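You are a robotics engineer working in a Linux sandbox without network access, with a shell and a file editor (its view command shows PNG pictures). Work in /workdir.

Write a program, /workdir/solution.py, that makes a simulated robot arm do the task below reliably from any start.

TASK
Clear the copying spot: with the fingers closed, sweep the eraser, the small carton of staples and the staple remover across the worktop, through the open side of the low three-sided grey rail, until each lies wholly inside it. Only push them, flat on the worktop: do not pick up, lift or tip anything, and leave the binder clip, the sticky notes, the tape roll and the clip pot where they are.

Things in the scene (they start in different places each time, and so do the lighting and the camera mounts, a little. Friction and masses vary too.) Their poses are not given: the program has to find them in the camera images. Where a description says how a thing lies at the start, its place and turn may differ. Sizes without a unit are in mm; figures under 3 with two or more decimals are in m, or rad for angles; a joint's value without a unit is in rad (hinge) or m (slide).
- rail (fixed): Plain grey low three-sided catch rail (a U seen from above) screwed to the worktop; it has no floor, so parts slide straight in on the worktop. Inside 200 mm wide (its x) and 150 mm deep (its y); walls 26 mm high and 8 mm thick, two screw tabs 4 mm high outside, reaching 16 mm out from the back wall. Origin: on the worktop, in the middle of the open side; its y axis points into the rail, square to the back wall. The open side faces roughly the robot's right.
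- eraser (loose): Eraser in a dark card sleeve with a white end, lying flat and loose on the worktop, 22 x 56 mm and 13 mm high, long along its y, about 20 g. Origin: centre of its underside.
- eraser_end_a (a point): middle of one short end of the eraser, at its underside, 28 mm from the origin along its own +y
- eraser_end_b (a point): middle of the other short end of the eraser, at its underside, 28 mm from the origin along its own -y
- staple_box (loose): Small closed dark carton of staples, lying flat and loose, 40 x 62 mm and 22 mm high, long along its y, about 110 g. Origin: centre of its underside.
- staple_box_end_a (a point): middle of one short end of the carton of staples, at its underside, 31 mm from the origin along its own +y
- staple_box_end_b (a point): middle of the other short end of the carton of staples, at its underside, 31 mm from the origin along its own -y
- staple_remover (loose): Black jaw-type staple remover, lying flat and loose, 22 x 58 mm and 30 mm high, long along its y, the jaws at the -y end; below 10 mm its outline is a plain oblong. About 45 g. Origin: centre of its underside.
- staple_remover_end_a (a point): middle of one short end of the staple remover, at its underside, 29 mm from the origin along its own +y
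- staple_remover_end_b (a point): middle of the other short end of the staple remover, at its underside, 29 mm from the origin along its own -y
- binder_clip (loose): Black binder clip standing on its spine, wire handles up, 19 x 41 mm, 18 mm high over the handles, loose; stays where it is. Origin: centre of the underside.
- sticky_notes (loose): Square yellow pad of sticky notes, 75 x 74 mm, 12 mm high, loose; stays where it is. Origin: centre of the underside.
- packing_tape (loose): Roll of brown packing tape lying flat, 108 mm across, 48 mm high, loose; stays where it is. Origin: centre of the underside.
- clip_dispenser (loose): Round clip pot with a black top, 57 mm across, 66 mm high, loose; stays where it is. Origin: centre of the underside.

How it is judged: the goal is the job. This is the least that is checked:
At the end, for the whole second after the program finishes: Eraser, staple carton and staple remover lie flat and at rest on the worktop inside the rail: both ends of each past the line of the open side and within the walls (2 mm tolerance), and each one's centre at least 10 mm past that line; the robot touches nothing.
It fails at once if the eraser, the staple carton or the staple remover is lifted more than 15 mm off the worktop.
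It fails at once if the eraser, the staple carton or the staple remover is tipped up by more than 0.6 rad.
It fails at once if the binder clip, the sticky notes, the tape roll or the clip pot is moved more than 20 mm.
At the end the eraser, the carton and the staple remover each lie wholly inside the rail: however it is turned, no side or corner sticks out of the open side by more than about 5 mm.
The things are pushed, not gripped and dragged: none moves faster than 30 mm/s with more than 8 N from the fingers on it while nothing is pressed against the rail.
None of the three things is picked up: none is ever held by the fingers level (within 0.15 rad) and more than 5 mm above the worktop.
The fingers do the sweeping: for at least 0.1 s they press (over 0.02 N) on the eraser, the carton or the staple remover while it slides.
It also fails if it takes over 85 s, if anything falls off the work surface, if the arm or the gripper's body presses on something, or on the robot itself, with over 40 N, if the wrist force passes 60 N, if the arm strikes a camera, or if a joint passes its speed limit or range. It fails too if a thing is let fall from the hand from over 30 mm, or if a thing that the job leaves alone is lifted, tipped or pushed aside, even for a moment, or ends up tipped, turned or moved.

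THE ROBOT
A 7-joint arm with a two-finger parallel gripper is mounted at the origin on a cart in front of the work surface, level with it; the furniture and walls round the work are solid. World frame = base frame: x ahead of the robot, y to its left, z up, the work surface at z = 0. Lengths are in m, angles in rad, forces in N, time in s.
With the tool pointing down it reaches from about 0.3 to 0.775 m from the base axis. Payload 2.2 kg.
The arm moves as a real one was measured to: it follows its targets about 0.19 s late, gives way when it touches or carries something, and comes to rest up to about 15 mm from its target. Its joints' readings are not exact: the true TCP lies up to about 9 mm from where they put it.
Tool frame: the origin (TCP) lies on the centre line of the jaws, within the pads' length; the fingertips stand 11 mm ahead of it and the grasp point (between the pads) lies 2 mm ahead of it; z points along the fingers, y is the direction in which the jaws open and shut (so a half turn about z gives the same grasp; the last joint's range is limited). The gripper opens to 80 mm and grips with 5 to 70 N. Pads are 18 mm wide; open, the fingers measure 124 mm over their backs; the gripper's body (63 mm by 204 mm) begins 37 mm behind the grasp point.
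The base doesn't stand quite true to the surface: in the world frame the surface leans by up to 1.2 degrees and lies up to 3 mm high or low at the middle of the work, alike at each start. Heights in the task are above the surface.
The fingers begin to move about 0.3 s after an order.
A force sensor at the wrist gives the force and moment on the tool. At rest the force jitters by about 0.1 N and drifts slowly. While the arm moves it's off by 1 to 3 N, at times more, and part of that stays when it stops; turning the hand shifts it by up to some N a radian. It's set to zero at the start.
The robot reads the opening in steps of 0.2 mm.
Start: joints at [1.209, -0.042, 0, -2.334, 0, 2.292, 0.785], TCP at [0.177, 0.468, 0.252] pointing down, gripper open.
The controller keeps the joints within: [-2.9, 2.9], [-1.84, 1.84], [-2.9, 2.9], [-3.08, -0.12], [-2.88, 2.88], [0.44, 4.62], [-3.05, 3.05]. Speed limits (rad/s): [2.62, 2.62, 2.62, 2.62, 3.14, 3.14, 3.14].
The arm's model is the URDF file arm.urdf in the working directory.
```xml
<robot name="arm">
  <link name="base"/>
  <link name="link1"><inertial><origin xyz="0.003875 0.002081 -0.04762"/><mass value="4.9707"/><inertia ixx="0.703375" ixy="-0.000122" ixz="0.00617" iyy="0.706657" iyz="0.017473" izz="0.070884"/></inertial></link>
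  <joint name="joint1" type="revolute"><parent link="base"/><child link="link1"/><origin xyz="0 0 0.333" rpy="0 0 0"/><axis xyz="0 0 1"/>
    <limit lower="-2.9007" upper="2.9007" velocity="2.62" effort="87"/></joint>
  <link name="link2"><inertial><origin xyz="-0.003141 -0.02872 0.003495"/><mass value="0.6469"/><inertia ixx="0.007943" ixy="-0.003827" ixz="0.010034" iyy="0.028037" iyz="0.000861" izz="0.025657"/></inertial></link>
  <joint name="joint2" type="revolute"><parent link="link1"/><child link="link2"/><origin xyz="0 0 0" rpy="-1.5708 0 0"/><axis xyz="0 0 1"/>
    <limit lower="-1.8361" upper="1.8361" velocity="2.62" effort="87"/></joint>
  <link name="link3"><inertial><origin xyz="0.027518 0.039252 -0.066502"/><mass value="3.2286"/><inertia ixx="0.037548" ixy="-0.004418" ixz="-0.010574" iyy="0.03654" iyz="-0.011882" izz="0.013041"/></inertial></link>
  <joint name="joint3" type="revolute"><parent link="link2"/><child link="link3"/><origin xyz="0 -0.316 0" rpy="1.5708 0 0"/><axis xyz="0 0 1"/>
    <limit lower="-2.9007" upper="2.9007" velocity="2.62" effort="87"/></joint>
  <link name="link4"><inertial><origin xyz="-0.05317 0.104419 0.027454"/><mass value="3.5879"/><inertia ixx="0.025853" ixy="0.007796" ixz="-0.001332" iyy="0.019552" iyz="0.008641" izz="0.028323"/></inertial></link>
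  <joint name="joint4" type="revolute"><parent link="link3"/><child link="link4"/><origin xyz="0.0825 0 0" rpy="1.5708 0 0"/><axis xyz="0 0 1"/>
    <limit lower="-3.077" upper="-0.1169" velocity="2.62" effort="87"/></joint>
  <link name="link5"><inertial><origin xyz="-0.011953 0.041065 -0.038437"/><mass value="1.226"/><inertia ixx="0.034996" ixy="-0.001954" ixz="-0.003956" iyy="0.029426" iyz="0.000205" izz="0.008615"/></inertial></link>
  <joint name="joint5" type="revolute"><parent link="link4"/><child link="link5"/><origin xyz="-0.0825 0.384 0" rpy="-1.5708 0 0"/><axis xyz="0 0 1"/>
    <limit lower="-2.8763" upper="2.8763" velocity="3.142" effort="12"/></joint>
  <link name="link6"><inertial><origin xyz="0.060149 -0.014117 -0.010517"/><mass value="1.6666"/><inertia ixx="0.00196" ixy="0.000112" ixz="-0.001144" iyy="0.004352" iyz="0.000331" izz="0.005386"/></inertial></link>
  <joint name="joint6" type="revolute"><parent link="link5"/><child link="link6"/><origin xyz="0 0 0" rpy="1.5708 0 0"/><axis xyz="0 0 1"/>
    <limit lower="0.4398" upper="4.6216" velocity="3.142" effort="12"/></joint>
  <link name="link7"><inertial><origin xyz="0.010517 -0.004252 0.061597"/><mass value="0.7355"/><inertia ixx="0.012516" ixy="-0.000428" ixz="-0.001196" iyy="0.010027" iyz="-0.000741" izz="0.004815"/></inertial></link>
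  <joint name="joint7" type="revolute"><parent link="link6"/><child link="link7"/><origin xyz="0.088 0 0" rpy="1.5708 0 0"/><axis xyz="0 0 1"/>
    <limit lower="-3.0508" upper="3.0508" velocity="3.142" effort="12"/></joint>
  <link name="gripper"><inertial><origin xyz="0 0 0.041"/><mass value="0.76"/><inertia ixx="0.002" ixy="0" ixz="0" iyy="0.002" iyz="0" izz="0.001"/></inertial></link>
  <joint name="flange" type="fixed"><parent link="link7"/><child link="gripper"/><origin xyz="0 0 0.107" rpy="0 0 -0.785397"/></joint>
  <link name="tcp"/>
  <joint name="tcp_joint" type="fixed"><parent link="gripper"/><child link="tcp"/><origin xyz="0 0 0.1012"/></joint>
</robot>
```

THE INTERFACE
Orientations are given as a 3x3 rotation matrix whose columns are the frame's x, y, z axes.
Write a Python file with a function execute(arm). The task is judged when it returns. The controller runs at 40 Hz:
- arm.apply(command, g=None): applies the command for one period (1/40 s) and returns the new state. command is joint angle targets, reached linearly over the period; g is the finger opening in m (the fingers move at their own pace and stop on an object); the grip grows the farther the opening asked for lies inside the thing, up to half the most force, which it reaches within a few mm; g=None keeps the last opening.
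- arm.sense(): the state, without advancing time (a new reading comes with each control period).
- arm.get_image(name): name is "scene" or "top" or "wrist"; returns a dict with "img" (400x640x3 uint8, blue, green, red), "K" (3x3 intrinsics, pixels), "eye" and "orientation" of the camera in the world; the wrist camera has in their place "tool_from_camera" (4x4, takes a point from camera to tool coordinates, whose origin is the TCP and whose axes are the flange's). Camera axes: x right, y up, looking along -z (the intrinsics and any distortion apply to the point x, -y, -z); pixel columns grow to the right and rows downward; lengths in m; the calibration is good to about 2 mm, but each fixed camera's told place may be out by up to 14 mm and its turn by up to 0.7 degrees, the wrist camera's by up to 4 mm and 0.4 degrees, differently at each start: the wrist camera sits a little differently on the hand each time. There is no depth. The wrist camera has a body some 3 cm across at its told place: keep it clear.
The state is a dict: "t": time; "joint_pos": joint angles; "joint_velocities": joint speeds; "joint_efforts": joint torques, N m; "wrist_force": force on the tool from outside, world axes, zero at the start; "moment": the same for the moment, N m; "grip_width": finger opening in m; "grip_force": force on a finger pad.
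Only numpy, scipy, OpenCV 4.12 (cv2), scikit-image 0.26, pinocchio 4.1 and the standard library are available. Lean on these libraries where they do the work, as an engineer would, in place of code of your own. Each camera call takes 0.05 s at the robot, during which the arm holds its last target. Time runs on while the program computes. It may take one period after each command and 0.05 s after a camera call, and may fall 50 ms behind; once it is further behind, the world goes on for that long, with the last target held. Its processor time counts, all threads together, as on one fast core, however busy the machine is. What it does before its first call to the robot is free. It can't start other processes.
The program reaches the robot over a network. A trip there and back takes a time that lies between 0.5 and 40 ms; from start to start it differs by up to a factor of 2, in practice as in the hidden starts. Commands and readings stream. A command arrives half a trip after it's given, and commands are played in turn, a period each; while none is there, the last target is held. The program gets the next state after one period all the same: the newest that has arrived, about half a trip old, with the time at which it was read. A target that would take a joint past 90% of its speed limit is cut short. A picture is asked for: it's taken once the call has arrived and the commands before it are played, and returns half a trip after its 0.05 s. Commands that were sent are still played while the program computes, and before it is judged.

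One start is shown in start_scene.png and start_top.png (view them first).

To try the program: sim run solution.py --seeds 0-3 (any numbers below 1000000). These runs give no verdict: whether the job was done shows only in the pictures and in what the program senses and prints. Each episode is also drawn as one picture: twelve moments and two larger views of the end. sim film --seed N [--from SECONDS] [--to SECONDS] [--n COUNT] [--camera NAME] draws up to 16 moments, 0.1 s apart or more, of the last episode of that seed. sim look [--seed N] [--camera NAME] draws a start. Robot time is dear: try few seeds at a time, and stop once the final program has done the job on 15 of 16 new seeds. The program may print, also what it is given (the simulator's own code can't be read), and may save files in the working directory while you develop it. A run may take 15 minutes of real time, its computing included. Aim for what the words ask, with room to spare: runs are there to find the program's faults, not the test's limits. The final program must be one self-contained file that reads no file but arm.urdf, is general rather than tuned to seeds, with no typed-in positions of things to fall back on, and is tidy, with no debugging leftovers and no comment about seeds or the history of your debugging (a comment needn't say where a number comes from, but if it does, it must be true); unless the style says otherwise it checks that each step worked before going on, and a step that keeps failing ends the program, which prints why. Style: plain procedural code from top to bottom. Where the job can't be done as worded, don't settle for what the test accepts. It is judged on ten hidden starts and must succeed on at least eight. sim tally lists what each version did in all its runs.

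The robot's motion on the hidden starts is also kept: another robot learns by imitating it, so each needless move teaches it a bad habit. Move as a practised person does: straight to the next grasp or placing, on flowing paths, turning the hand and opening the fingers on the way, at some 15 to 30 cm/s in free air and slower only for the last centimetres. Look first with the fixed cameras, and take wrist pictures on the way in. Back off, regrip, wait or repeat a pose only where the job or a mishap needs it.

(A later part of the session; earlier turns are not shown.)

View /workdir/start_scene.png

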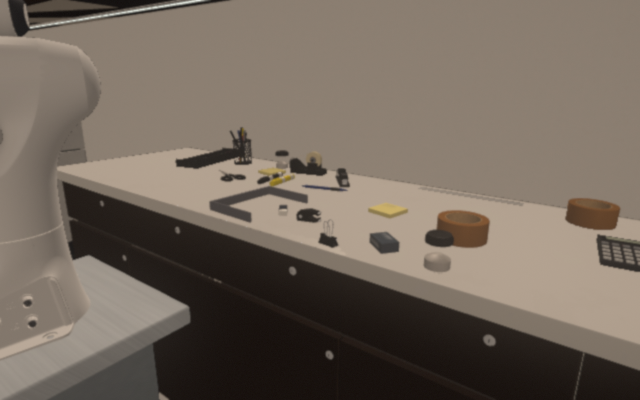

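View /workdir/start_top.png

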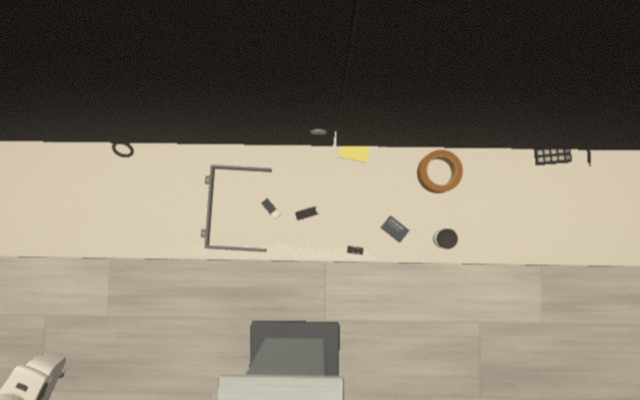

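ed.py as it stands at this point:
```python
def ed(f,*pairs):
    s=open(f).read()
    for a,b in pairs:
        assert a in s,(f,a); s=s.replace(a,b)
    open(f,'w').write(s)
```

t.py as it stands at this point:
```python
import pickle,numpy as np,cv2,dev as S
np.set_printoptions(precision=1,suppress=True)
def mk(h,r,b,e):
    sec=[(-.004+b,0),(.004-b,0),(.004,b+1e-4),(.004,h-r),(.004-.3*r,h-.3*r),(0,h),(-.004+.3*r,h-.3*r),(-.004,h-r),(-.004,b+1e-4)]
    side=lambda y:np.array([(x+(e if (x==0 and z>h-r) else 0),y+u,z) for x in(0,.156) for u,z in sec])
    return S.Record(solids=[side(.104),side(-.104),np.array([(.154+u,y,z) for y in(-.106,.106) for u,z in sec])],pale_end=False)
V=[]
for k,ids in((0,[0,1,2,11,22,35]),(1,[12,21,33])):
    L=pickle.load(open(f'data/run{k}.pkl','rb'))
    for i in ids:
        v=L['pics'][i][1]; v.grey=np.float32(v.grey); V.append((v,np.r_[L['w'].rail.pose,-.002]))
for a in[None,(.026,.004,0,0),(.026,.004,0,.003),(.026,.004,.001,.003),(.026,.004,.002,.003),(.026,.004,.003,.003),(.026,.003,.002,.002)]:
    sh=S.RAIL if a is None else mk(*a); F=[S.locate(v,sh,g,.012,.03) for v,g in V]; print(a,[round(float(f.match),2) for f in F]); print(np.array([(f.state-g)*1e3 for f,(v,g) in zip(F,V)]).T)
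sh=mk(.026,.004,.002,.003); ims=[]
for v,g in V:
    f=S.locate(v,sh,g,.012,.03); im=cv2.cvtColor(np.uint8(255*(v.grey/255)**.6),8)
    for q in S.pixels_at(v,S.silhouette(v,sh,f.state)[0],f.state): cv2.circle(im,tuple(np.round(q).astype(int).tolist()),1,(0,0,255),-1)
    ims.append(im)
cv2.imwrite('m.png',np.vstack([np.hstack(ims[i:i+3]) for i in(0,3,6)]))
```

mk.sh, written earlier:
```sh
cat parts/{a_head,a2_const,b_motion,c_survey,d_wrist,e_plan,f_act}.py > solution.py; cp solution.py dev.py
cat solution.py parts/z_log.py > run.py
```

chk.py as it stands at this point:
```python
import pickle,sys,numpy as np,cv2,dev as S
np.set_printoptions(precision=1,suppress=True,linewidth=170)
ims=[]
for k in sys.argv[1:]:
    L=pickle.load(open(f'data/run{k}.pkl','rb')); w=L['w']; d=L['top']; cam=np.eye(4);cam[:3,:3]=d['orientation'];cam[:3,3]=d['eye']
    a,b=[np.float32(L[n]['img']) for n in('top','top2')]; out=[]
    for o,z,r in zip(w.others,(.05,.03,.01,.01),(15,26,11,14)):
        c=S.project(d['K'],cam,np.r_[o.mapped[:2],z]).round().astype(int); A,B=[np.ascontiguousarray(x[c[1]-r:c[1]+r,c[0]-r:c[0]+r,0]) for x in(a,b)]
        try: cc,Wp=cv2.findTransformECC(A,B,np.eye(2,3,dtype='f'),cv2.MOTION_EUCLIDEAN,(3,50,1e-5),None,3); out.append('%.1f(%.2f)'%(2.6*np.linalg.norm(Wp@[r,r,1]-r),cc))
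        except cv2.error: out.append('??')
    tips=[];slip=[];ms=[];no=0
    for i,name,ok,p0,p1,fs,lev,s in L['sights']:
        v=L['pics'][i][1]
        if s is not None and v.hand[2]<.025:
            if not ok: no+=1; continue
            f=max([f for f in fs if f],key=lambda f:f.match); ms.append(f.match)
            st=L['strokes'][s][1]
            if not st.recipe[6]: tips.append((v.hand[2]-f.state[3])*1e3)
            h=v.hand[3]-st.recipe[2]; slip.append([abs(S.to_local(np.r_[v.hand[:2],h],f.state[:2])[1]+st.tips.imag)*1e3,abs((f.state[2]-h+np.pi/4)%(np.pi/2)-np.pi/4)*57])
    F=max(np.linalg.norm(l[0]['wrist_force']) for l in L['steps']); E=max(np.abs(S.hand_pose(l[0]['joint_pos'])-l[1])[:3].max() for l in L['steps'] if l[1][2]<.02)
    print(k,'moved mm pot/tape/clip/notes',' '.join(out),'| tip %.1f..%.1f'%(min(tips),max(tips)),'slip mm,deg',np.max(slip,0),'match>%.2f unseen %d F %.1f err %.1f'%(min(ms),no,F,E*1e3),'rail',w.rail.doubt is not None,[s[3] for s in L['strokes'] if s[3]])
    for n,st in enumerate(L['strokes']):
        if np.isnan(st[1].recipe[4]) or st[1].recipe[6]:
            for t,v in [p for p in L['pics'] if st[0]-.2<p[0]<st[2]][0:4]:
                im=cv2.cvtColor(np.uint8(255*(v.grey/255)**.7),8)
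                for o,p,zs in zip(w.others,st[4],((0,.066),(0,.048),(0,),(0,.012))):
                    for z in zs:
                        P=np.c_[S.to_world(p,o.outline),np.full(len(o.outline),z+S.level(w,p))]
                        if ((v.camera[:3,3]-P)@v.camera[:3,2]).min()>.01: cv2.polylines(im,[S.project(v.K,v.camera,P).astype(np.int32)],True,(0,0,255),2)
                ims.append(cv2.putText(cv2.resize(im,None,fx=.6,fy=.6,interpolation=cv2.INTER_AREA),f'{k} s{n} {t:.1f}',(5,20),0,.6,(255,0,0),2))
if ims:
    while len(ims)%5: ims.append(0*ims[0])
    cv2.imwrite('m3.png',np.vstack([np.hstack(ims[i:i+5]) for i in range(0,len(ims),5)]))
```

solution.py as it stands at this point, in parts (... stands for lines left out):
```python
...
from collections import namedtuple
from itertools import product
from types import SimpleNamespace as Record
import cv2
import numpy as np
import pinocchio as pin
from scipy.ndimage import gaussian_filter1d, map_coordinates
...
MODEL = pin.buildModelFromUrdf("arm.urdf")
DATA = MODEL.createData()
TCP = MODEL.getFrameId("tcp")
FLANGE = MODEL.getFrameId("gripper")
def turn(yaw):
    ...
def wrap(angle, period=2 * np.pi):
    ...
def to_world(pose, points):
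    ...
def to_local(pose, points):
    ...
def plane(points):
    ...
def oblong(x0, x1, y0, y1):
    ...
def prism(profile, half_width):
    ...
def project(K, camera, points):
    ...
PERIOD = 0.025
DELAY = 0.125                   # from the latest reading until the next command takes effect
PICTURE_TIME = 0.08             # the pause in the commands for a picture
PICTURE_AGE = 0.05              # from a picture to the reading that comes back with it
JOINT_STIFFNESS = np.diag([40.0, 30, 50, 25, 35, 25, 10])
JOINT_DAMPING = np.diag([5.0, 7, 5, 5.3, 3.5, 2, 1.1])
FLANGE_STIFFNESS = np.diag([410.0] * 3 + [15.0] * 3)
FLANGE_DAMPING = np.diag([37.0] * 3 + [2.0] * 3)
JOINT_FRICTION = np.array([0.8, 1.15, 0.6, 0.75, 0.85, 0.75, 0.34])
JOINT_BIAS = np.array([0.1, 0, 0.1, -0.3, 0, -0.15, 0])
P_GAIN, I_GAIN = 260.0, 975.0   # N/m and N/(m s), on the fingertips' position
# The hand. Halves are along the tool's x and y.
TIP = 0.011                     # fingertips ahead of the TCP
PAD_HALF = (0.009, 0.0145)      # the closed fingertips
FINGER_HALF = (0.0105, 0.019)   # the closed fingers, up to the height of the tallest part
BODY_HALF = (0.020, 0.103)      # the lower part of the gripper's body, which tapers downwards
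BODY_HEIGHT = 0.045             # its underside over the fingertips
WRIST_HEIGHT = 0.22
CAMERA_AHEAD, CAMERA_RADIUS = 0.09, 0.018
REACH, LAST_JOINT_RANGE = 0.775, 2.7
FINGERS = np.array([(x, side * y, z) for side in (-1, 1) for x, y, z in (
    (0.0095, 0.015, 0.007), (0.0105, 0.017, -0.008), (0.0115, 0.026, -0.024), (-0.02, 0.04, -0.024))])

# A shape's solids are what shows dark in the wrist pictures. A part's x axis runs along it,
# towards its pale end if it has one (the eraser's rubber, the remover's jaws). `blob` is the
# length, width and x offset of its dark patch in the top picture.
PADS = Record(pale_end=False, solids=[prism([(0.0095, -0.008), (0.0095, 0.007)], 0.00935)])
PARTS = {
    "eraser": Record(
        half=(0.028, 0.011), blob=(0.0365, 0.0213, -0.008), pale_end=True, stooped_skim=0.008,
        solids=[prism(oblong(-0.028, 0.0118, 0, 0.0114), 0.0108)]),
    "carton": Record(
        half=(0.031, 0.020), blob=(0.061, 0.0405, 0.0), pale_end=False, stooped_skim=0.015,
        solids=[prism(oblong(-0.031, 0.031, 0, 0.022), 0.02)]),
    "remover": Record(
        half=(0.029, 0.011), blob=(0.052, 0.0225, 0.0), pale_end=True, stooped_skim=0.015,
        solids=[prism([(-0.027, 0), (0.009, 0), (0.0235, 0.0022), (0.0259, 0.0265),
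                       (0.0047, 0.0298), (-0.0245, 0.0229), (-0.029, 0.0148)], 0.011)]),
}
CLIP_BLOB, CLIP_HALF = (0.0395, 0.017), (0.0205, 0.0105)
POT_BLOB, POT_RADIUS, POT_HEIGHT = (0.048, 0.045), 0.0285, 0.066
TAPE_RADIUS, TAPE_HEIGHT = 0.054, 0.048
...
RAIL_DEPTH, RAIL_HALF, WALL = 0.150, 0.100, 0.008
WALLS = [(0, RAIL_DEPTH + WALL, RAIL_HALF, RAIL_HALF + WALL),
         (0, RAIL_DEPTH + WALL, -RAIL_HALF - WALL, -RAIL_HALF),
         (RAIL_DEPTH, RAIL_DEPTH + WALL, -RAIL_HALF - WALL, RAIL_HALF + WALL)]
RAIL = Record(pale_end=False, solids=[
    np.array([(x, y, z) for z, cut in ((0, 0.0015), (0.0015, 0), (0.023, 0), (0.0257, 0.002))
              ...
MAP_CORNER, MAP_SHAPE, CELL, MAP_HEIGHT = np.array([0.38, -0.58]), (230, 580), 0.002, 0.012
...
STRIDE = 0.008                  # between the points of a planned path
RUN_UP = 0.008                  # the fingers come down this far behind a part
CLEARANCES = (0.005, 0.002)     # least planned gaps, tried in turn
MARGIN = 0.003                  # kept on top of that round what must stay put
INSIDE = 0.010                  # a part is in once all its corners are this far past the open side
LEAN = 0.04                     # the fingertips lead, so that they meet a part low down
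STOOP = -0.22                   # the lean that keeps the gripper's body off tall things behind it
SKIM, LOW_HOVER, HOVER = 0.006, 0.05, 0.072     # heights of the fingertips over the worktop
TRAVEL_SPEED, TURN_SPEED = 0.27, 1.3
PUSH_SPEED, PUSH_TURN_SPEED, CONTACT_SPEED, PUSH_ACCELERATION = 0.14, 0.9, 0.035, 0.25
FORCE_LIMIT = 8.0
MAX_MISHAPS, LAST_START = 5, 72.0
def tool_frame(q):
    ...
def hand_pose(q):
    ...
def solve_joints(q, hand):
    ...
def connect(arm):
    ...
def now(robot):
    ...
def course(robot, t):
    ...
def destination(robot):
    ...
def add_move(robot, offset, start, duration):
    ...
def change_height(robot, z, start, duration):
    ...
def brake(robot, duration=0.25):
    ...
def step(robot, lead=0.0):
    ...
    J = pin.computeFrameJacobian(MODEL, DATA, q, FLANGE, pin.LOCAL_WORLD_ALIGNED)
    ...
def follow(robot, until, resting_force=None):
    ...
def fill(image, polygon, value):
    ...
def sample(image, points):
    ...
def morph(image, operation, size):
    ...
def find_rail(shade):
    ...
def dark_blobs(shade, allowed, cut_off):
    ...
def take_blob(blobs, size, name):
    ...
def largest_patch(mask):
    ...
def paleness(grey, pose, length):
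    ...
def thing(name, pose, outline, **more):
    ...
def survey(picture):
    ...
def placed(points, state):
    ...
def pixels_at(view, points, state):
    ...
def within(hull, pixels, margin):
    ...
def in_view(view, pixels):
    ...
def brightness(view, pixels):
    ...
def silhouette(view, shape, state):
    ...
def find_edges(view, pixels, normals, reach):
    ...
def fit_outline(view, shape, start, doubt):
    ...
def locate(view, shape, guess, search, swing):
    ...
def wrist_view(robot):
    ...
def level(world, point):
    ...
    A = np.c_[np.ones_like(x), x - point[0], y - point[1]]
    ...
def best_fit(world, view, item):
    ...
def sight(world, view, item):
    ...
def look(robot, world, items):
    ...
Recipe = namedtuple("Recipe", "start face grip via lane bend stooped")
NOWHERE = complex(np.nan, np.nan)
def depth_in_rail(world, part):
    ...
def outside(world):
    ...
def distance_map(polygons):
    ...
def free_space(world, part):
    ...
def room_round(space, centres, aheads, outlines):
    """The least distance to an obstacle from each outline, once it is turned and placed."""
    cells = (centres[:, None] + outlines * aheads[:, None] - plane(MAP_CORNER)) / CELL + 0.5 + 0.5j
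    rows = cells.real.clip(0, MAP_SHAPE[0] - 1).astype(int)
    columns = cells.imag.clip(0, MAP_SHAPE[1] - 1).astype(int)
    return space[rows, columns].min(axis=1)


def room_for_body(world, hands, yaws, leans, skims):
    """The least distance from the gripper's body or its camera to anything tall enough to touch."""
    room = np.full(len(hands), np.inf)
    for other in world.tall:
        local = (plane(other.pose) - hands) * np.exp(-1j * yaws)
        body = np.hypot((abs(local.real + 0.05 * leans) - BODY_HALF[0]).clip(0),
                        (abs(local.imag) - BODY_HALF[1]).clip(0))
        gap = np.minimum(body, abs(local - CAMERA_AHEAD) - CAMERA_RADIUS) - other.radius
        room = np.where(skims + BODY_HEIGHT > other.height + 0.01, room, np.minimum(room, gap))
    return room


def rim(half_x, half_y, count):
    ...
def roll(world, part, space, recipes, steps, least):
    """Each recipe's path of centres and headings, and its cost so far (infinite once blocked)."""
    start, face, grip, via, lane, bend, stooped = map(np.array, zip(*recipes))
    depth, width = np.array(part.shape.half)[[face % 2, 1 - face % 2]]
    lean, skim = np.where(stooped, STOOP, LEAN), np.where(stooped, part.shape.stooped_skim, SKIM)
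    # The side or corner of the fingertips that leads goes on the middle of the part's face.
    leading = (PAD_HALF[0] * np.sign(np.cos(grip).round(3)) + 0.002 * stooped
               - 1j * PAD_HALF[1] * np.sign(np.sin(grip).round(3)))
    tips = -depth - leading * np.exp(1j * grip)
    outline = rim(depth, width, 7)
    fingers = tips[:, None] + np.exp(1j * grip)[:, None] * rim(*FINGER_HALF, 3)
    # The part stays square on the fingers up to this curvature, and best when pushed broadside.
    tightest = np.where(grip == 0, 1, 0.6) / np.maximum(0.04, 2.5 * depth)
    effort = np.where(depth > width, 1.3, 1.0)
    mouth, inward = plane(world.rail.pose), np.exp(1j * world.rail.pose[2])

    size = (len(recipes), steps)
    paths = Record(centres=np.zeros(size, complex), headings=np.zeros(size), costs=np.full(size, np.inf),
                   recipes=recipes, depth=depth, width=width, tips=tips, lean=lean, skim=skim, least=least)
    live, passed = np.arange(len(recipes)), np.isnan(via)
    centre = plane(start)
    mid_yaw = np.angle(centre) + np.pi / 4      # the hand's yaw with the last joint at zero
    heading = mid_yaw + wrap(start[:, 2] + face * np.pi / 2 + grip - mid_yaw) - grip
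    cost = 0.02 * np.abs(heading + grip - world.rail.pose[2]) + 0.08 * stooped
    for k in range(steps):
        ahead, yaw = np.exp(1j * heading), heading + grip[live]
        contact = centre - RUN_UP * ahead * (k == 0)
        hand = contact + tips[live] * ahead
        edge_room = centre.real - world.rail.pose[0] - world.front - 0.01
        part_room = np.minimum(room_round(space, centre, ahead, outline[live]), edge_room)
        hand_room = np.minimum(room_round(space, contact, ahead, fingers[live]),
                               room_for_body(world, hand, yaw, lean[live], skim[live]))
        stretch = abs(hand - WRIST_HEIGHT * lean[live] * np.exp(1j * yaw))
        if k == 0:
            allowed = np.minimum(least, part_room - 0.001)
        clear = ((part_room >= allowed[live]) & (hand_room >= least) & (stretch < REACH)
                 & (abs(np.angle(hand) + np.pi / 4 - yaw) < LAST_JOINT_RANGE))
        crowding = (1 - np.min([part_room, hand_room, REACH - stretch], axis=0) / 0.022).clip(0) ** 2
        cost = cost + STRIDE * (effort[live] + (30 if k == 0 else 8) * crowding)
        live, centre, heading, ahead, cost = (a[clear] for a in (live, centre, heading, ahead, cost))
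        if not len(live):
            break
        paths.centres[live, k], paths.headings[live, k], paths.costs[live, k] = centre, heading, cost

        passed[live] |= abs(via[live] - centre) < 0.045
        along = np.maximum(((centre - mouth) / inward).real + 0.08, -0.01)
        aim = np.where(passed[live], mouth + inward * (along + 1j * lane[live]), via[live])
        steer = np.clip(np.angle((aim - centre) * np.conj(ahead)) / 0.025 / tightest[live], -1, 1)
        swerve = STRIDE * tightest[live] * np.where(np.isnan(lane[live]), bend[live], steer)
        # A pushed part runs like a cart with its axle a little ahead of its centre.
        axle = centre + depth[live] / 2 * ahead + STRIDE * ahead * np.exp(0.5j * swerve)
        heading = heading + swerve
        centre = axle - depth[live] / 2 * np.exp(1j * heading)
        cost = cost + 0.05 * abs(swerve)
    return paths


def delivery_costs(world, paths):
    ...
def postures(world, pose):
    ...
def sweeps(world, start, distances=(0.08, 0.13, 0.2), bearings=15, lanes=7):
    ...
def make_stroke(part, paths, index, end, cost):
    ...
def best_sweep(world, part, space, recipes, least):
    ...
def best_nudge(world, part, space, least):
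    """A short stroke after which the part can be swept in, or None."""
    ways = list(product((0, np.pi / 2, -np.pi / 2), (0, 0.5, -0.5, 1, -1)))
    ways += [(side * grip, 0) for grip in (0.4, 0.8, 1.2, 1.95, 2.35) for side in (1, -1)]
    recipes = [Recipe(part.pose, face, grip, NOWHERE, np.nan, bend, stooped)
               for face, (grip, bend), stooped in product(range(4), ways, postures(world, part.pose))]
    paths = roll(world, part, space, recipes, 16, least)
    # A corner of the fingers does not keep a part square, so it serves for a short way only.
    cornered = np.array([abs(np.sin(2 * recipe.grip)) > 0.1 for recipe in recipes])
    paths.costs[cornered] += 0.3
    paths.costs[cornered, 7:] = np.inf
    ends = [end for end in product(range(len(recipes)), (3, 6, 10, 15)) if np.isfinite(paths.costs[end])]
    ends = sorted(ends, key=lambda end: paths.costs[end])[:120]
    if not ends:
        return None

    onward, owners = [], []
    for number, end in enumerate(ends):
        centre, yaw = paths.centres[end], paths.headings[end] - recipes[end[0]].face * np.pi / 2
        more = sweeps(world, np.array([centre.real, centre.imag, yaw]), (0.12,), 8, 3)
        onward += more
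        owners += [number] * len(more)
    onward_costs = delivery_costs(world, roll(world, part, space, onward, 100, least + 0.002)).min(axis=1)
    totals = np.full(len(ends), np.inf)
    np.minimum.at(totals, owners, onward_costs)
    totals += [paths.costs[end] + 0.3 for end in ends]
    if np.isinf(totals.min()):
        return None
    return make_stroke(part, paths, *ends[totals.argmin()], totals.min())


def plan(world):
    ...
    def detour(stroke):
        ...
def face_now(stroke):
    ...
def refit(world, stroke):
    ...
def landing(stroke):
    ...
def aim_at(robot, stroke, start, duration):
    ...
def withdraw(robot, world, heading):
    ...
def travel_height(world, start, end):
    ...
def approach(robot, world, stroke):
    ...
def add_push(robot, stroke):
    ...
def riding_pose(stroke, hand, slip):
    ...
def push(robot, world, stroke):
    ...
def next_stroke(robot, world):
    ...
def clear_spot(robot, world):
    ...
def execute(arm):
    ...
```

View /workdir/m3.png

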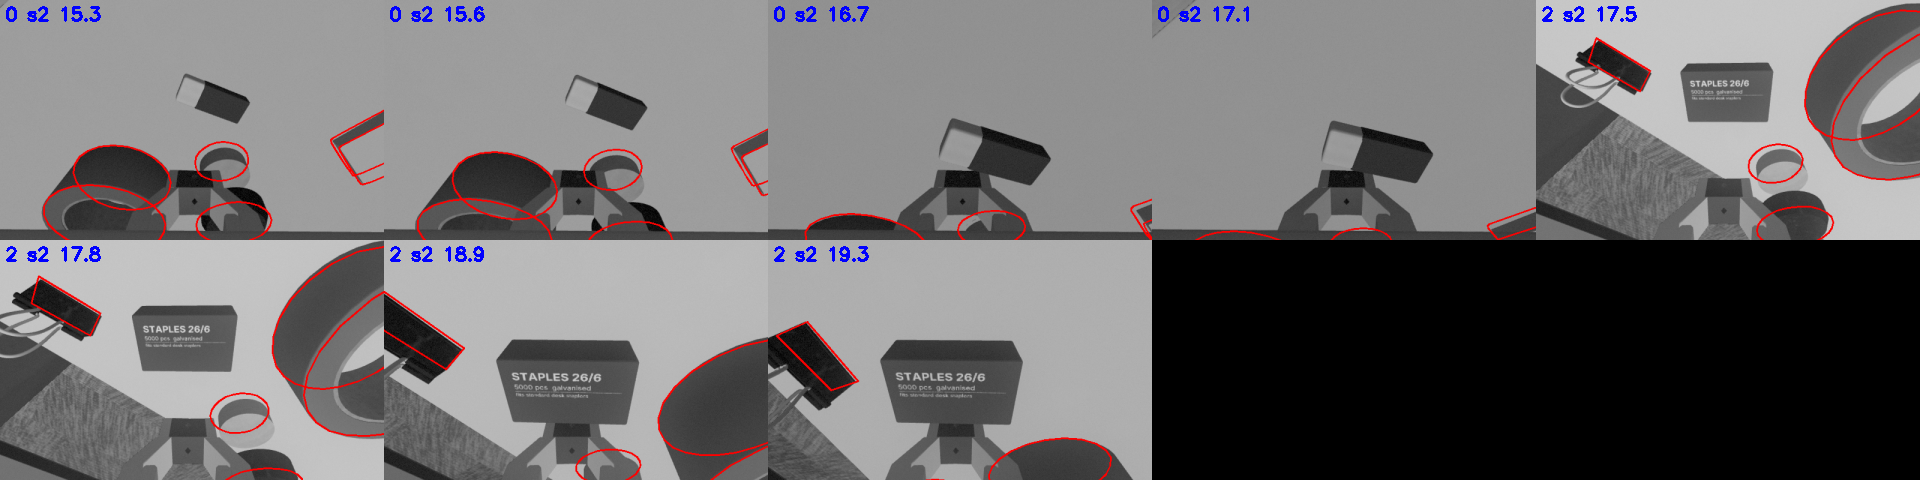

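```bash
cd /workdir; python3 - <<'E'
import dev as S,numpy as np
for lean in (.04,-.22):
    o=[]
    for x in (.46,.55,.7):
      for y in (-.33,0,.25):
        for d in (-2.9,-2.7,2.7,2.9):
            a=np.arctan2(y,x); yaw=a+np.pi/4-d
            if abs(x+1j*y-.22*lean*np.exp(1j*yaw))>.775: continue
            q=np.array([a,.4,0,-2,0,2.4,d])
            for i in range(5): q=S.solve_joints(q,np.array([x,y,.006,yaw,lean]))
            o.append(abs(q[6])-abs(d))
    print(lean,min(o),max(o))
from ed import ed
ed('solution.py',
("""    cells = (centres[:, None] + outlines * aheads[:, None] - plane(MAP_CORNER)) / CELL + 0.5 + 0.5j
    rows = cells.real.clip(0, MAP_SHAPE[0] - 1).astype(int)
    columns = cells.imag.clip(0, MAP_SHAPE[1] - 1).astype(int)
    return space[rows, columns].min(axis=1)
""","""    cells = np.complex64((centres - plane(MAP_CORNER)) / CELL)[:, None]
    cells = cells + outlines * np.complex64(aheads / CELL)[:, None]
    return cv2.remap(space, cells.imag, cells.real, cv2.INTER_NEAREST, None, cv2.BORDER_REPLICATE).min(axis=1)
"""),
("    outline = rim(depth, width, 7)\n    fingers = tips[:, None] + np.exp(1j * grip)[:, None] * rim(*FINGER_HALF, 3)","    outline = np.complex64(rim(depth, width, 7))\n    fingers = np.complex64(tips[:, None] + np.exp(1j * grip)[:, None] * rim(*FINGER_HALF, 3))"),
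("""        gap = np.minimum(body, abs(local - CAMERA_AHEAD) - CAMERA_RADIUS) - other.radius
        room = np.where(skims + BODY_HEIGHT > other.height + 0.01, room, np.minimum(room, gap))
""","""        camera = abs(local - CAMERA_AHEAD + CAMERA_HEIGHT * leans) - CAMERA_RADIUS
        for gap, underside in ((body, BODY_HEIGHT),
                               (camera, CAMERA_HEIGHT + CAMERA_AHEAD * leans - CAMERA_RADIUS)):
            room = np.where(skims + underside > other.height + 0.01, room, np.minimum(room, gap - other.radius))
"""),
("CAMERA_AHEAD, CAMERA_RADIUS = 0.09, 0.018","CAMERA_AHEAD, CAMERA_HEIGHT, CAMERA_RADIUS = 0.071, 0.092, 0.017"),
("""    ends = sorted(ends, key=lambda end: paths.costs[end])[:120]
    if not ends:
        return None

    onward, owners = [], []
    for number, end in enumerate(ends):
        centre, yaw = paths.centres[end], paths.headings[end] - recipes[end[0]].face * np.pi / 2
        more = sweeps(world, np.array([centre.real, centre.imag, yaw]), (0.12,), 8, 3)
        onward += more
        owners += [number] * len(more)
    onward_costs = delivery_costs(world, roll(world, part, space, onward, 100, least + 0.002)).min(axis=1)
    totals = np.full(len(ends), np.inf)
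    np.minimum.at(totals, owners, onward_costs)
    totals += [paths.costs[end] + 0.3 for end in ends]
    if np.isinf(totals.min()):
        return None
    return make_stroke(part, paths, *ends[totals.argmin()], totals.min())
""","""    ends.sort(key=lambda end: paths.costs[end])

    # Try the cheapest nudges first, a batch at a time, each with the sweeps that could follow it.
    for batch in range(0, len(ends), 50):
        onward, owners = [], []
        for end in ends[batch:batch + 50]:
            centre, yaw = paths.centres[end], paths.headings[end] - recipes[end[0]].face * np.pi / 2
            more = sweeps(world, np.array([centre.real, centre.imag, yaw]), (0.12,), 8, 3)
            onward += more
            owners += [end] * len(more)
        totals = delivery_costs(world, roll(world, part, space, onward, 100, least + 0.002)).min(axis=1)
        totals += [paths.costs[end] + 0.3 for end in owners]
        if np.isfinite(totals.min()):
            return make_stroke(part, paths, *owners[totals.argmin()], totals.min())
    return None
"""),("0.775, 2.7","0.775, 2.8"))
E
sed -i 's/(15,26,11,14)/(15,26,11,22)/' chk.py; bash mk.sh;  OMP_NUM_THREADS=1 python3 t4.py | grep -E "N|FAIL|^\["; python3 chk.py 0 2
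(for s in $(seq 100 219); do p=$(sim look --seed $s --camera top | sed 's/picture: //'); mv $p data/top/$s.png || break; done); ls data/top | wc -l
```

```text
0.04 -0.07163283952400246 0.14420518512457248
-0.22 -0.9313111560129506 9.685509817801874
0 ['e:0.36', 'c:0.54', 'rN1.6:1.20', 'rS:0.64'] 2.16
2 ['r:0.20', 'e:0.28', 'cN1.6:0.90', 'cS:0.52'] 2.39
3 ['c:0.21', 'r:0.21', 'eN1.6:0.75', 'e:0.23'] 0.37
20 ['e:0.18', 'r:0.27', 'cN1.6:1.29', 'cS:0.73'] 3.7
23 ['c:0.31', 'r:0.41', 'eN1.6:0.94', 'e:0.40'] 2.0
24 ['c:0.23', 'e:0.30', 'rN-1.6:1.06', 'rS:0.62'] 2.64
26 ['c:0.44', 'r:0.44', 'eN1.6:1.03', 'e:0.59'] 0.21
27 ['e:0.32', 'c:0.52', 'rN1.6:0.82', 'r:0.35'] 0.15
31 ['c:0.19', 'r:0.40', 'eSN0.4:1.59', 'e:0.68'] 2.73
40 ['c:0.42', 'e:0.34', 'rSN0.0:1.04', 'r:0.50'] 0.31
45 ['e:0.43', 'r:0.50', 'FAIL remover'] 0.19
46 ['e:0.28', 'c:0.44', 'rN0.0:0.90', 'r:0.50'] 0.77
55 ['r:0.26', 'c:0.53', 'eSN-1.6:1.11', 'e:0.57'] 1.24
56 ['e:0.30', 'r:0.30', 'cSN-1.6:1.39', 'c:0.49'] 2.57
60 ['r:0.33', 'c:0.21', 'eN1.6:0.85', 'e:0.39'] 0.22
63 ['e:0.23', 'c:0.44', 'rN1.6:1.01', 'r:0.58'] 1.84
66 ['e:0.35', 'r:0.38', 'cN1.6:1.54', 'cSN1.6:1.48', 'cS:0.89'] 1.31
77 ['c:0.33', 'r:0.34', 'FAIL remover'] 0.09
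79 ['c:0.41', 'e:0.41', 'rN1.6:0.91', 'r:0.43'] 0.47
94 ['e:0.25', 'c:0.28', 'rN1.6:1.08', 'r:0.63'] 2.78
[0.10533722 1.24344681 3.69506384]
0 moved mm pot/tape/clip/notes 0.0(1.00) 0.0(1.00) 0.1(1.00) 0.0(1.00) | tip 4.9..7.7 slip mm,deg [3.2 6.6] match>0.79 unseen 0 F 3.0 err 1.2 rail True []
2 moved mm pot/tape/clip/notes 0.0(1.00) 0.0(1.00) 0.0(1.00) 0.0(1.00) | tip 4.5..8.4 slip mm,deg [1.4 1.9] match>0.79 unseen 0 F 2.5 err 2.7 rail True []
220
```

```bash
cd /workdir; cat > t.py <<'E'
import dev as S,numpy as np,pickle,time,cProfile,pstats
for lean in (.04,-.22):
    o=[]
    for r in (.5,.6,.7,.73,.76,.78,.8):
        for d in np.linspace(-2.9,2.9,13):
            yaw=np.pi/4-d; st=abs(r-.22*lean*np.exp(1j*yaw))
            if st>.775: continue
            q=np.array([0,.4,0,-2,0,2.4,d]); h0=S.hand_pose(q); h0[3]=yaw; h1=np.array([r,0,.006,yaw,lean])
            for u in np.linspace(0,1,40): q=S.solve_joints(q,h0+(h1-h0)*u)
            o.append([r,d,st,q[6]-d,q[3],q[4],q[5],np.abs(S.hand_pose(q)-h1)[:3].max()])
    o=np.array(o); np.set_printoptions(precision=3,suppress=True); print(lean); print(o[abs(o[:,1])>2.8]); print(o[np.argsort(-o[:,4])[:6]])
W=pickle.load(open('data/worlds.pkl','rb'))
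for sd in (20,2,45):
    w=W[sd]
    for n in range(2):
        s=S.plan(w); s.part.pose=np.array([s.centres[-1].real,s.centres[-1].imag,s.headings[-1]-s.recipe.face*np.pi/2])
    t=time.process_time()
    try: cProfile.run('S.plan(w)','/tmp/p')
    except Exception as e: print(e)
    print(time.process_time()-t)
    if sd==20: pstats.Stats('/tmp/p').sort_stats('tottime').print_stats(6)
print([p.pose for p in w.parts],[o.pose for o in w.others],w.front+w.rail.pose[0])
E
OMP_NUM_THREADS=1 python3 t.py
```

```text
0.04
[[ 0.5   -2.9    0.508  0.058 -2.33  -0.062  2.801  0.   ]
 [ 0.5    2.9    0.505  0.1   -2.338 -0.109  2.82   0.   ]
 [ 0.6   -2.9    0.608  0.038 -1.959 -0.041  2.608  0.   ]
 [ 0.6    2.9    0.605  0.065 -1.97  -0.07   2.629  0.   ]
 [ 0.7   -2.9    0.708  0.025 -1.488 -0.03   2.375  0.   ]
 [ 0.7    2.9    0.705  0.043 -1.504 -0.05   2.397  0.   ]
 [ 0.73  -2.9    0.738  0.022 -1.303 -0.027  2.285  0.   ]
 [ 0.73   2.9    0.735  0.038 -1.321 -0.046  2.309  0.   ]
 [ 0.76  -2.9    0.768  0.019 -1.066 -0.025  2.172  0.   ]
 [ 0.76   2.9    0.765  0.032 -1.091 -0.042  2.199  0.   ]]
[[ 0.78   0.     0.774 -0.026 -0.994  0.035  2.209  0.   ]
 [ 0.78   1.45   0.773  0.023 -1.001 -0.031  2.216  0.   ]
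 [ 0.78   0.483  0.772 -0.011 -1.015  0.015  2.23   0.   ]
 [ 0.78   0.967  0.771  0.007 -1.018 -0.009  2.233  0.   ]
 [ 0.76  -2.417  0.769  0.002 -1.055 -0.003  2.161  0.   ]
 [ 0.76  -1.933  0.768 -0.015 -1.061  0.02   2.168  0.   ]]
-0.22
[[ 0.5   -2.9    0.459 -0.883 -2.367  1.002  3.032  0.   ]
 [ 0.5    2.9    0.477 -0.777 -2.35   0.852  2.899  0.   ]
 [ 0.6   -2.9    0.559 -0.449 -2.094  0.5    2.916  0.   ]
 [ 0.6    2.9    0.576 -0.494 -2.038  0.537  2.768  0.   ]
 [ 0.7   -2.9    0.659 -0.252 -1.697  0.283  2.723  0.   ]
 [ 0.7    2.9    0.676 -0.32  -1.623  0.362  2.577  0.   ]
 [ 0.73  -2.9    0.689 -0.215 -1.549  0.245  2.651  0.   ]
 [ 0.73   2.9    0.706 -0.279 -1.466  0.324  2.504  0.   ]
 [ 0.76  -2.9    0.719 -0.182 -1.378  0.214  2.569  0.   ]
 [ 0.76   2.9    0.736 -0.241 -1.281  0.291  2.419  0.   ]
 [ 0.78  -2.9    0.739 -0.162 -1.245  0.196  2.505  0.   ]
 [ 0.78   2.9    0.756 -0.214 -1.13   0.271  2.349  0.   ]
 [ 0.8   -2.9    0.759 -0.142 -1.086  0.179  2.429  0.   ]]
[[ 0.8   -1.45   0.771  0.182 -0.984 -0.24   2.31   0.   ]
 [ 0.78  -0.967  0.773  0.2   -0.992 -0.27   2.196  0.   ]
 [ 0.73   1.45   0.769 -0.104 -1.055  0.143  2.007  0.   ]
 [ 0.8   -2.9    0.759 -0.142 -1.086  0.179  2.429  0.   ]
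 [ 0.73   0.     0.765  0.124 -1.089 -0.167  2.039  0.   ]
 [ 0.8   -1.933  0.756  0.117 -1.108 -0.146  2.458  0.   ]]
2.8726315860000002
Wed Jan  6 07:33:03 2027    /tmp/p

         29216 function calls in 2.885 seconds

   Ordered by: internal time
   List reduced from 94 to 6 due to restriction <6>

   ncalls  tottime  percall  cumtime  percall filename:lineno(function)
        2    1.846    0.923    1.862    0.931 /workdir/dev.py:732(delivery_costs)
        3    0.884    0.295    0.968    0.323 /workdir/dev.py:675(roll)
       80    0.017    0.000    0.024    0.000 /workdir/dev.py:654(room_for_body)
      160    0.015    0.000    0.038    0.000 /workdir/dev.py:647(room_round)
        1    0.013    0.013    2.841    2.841 /workdir/dev.py:773(best_nudge)
      160    0.013    0.000    0.013    0.000 {remap}


0.38504464099999947
there is no room to push the carton without touching something else
1.2930927719999996
[array([ 0.61 ,  0.303, -1.574]), array([ 0.496, -0.232,  2.26 ]), array([ 0.522,  0.271, -0.   ])] [array([ 0.49, -0.34,  0.  ]), array([ 0.614, -0.334,  0.   ]), array([ 0.494, -0.14 ,  1.256]), array([ 0.695, -0.132,  0.   ])] 0.4580000000000001
```

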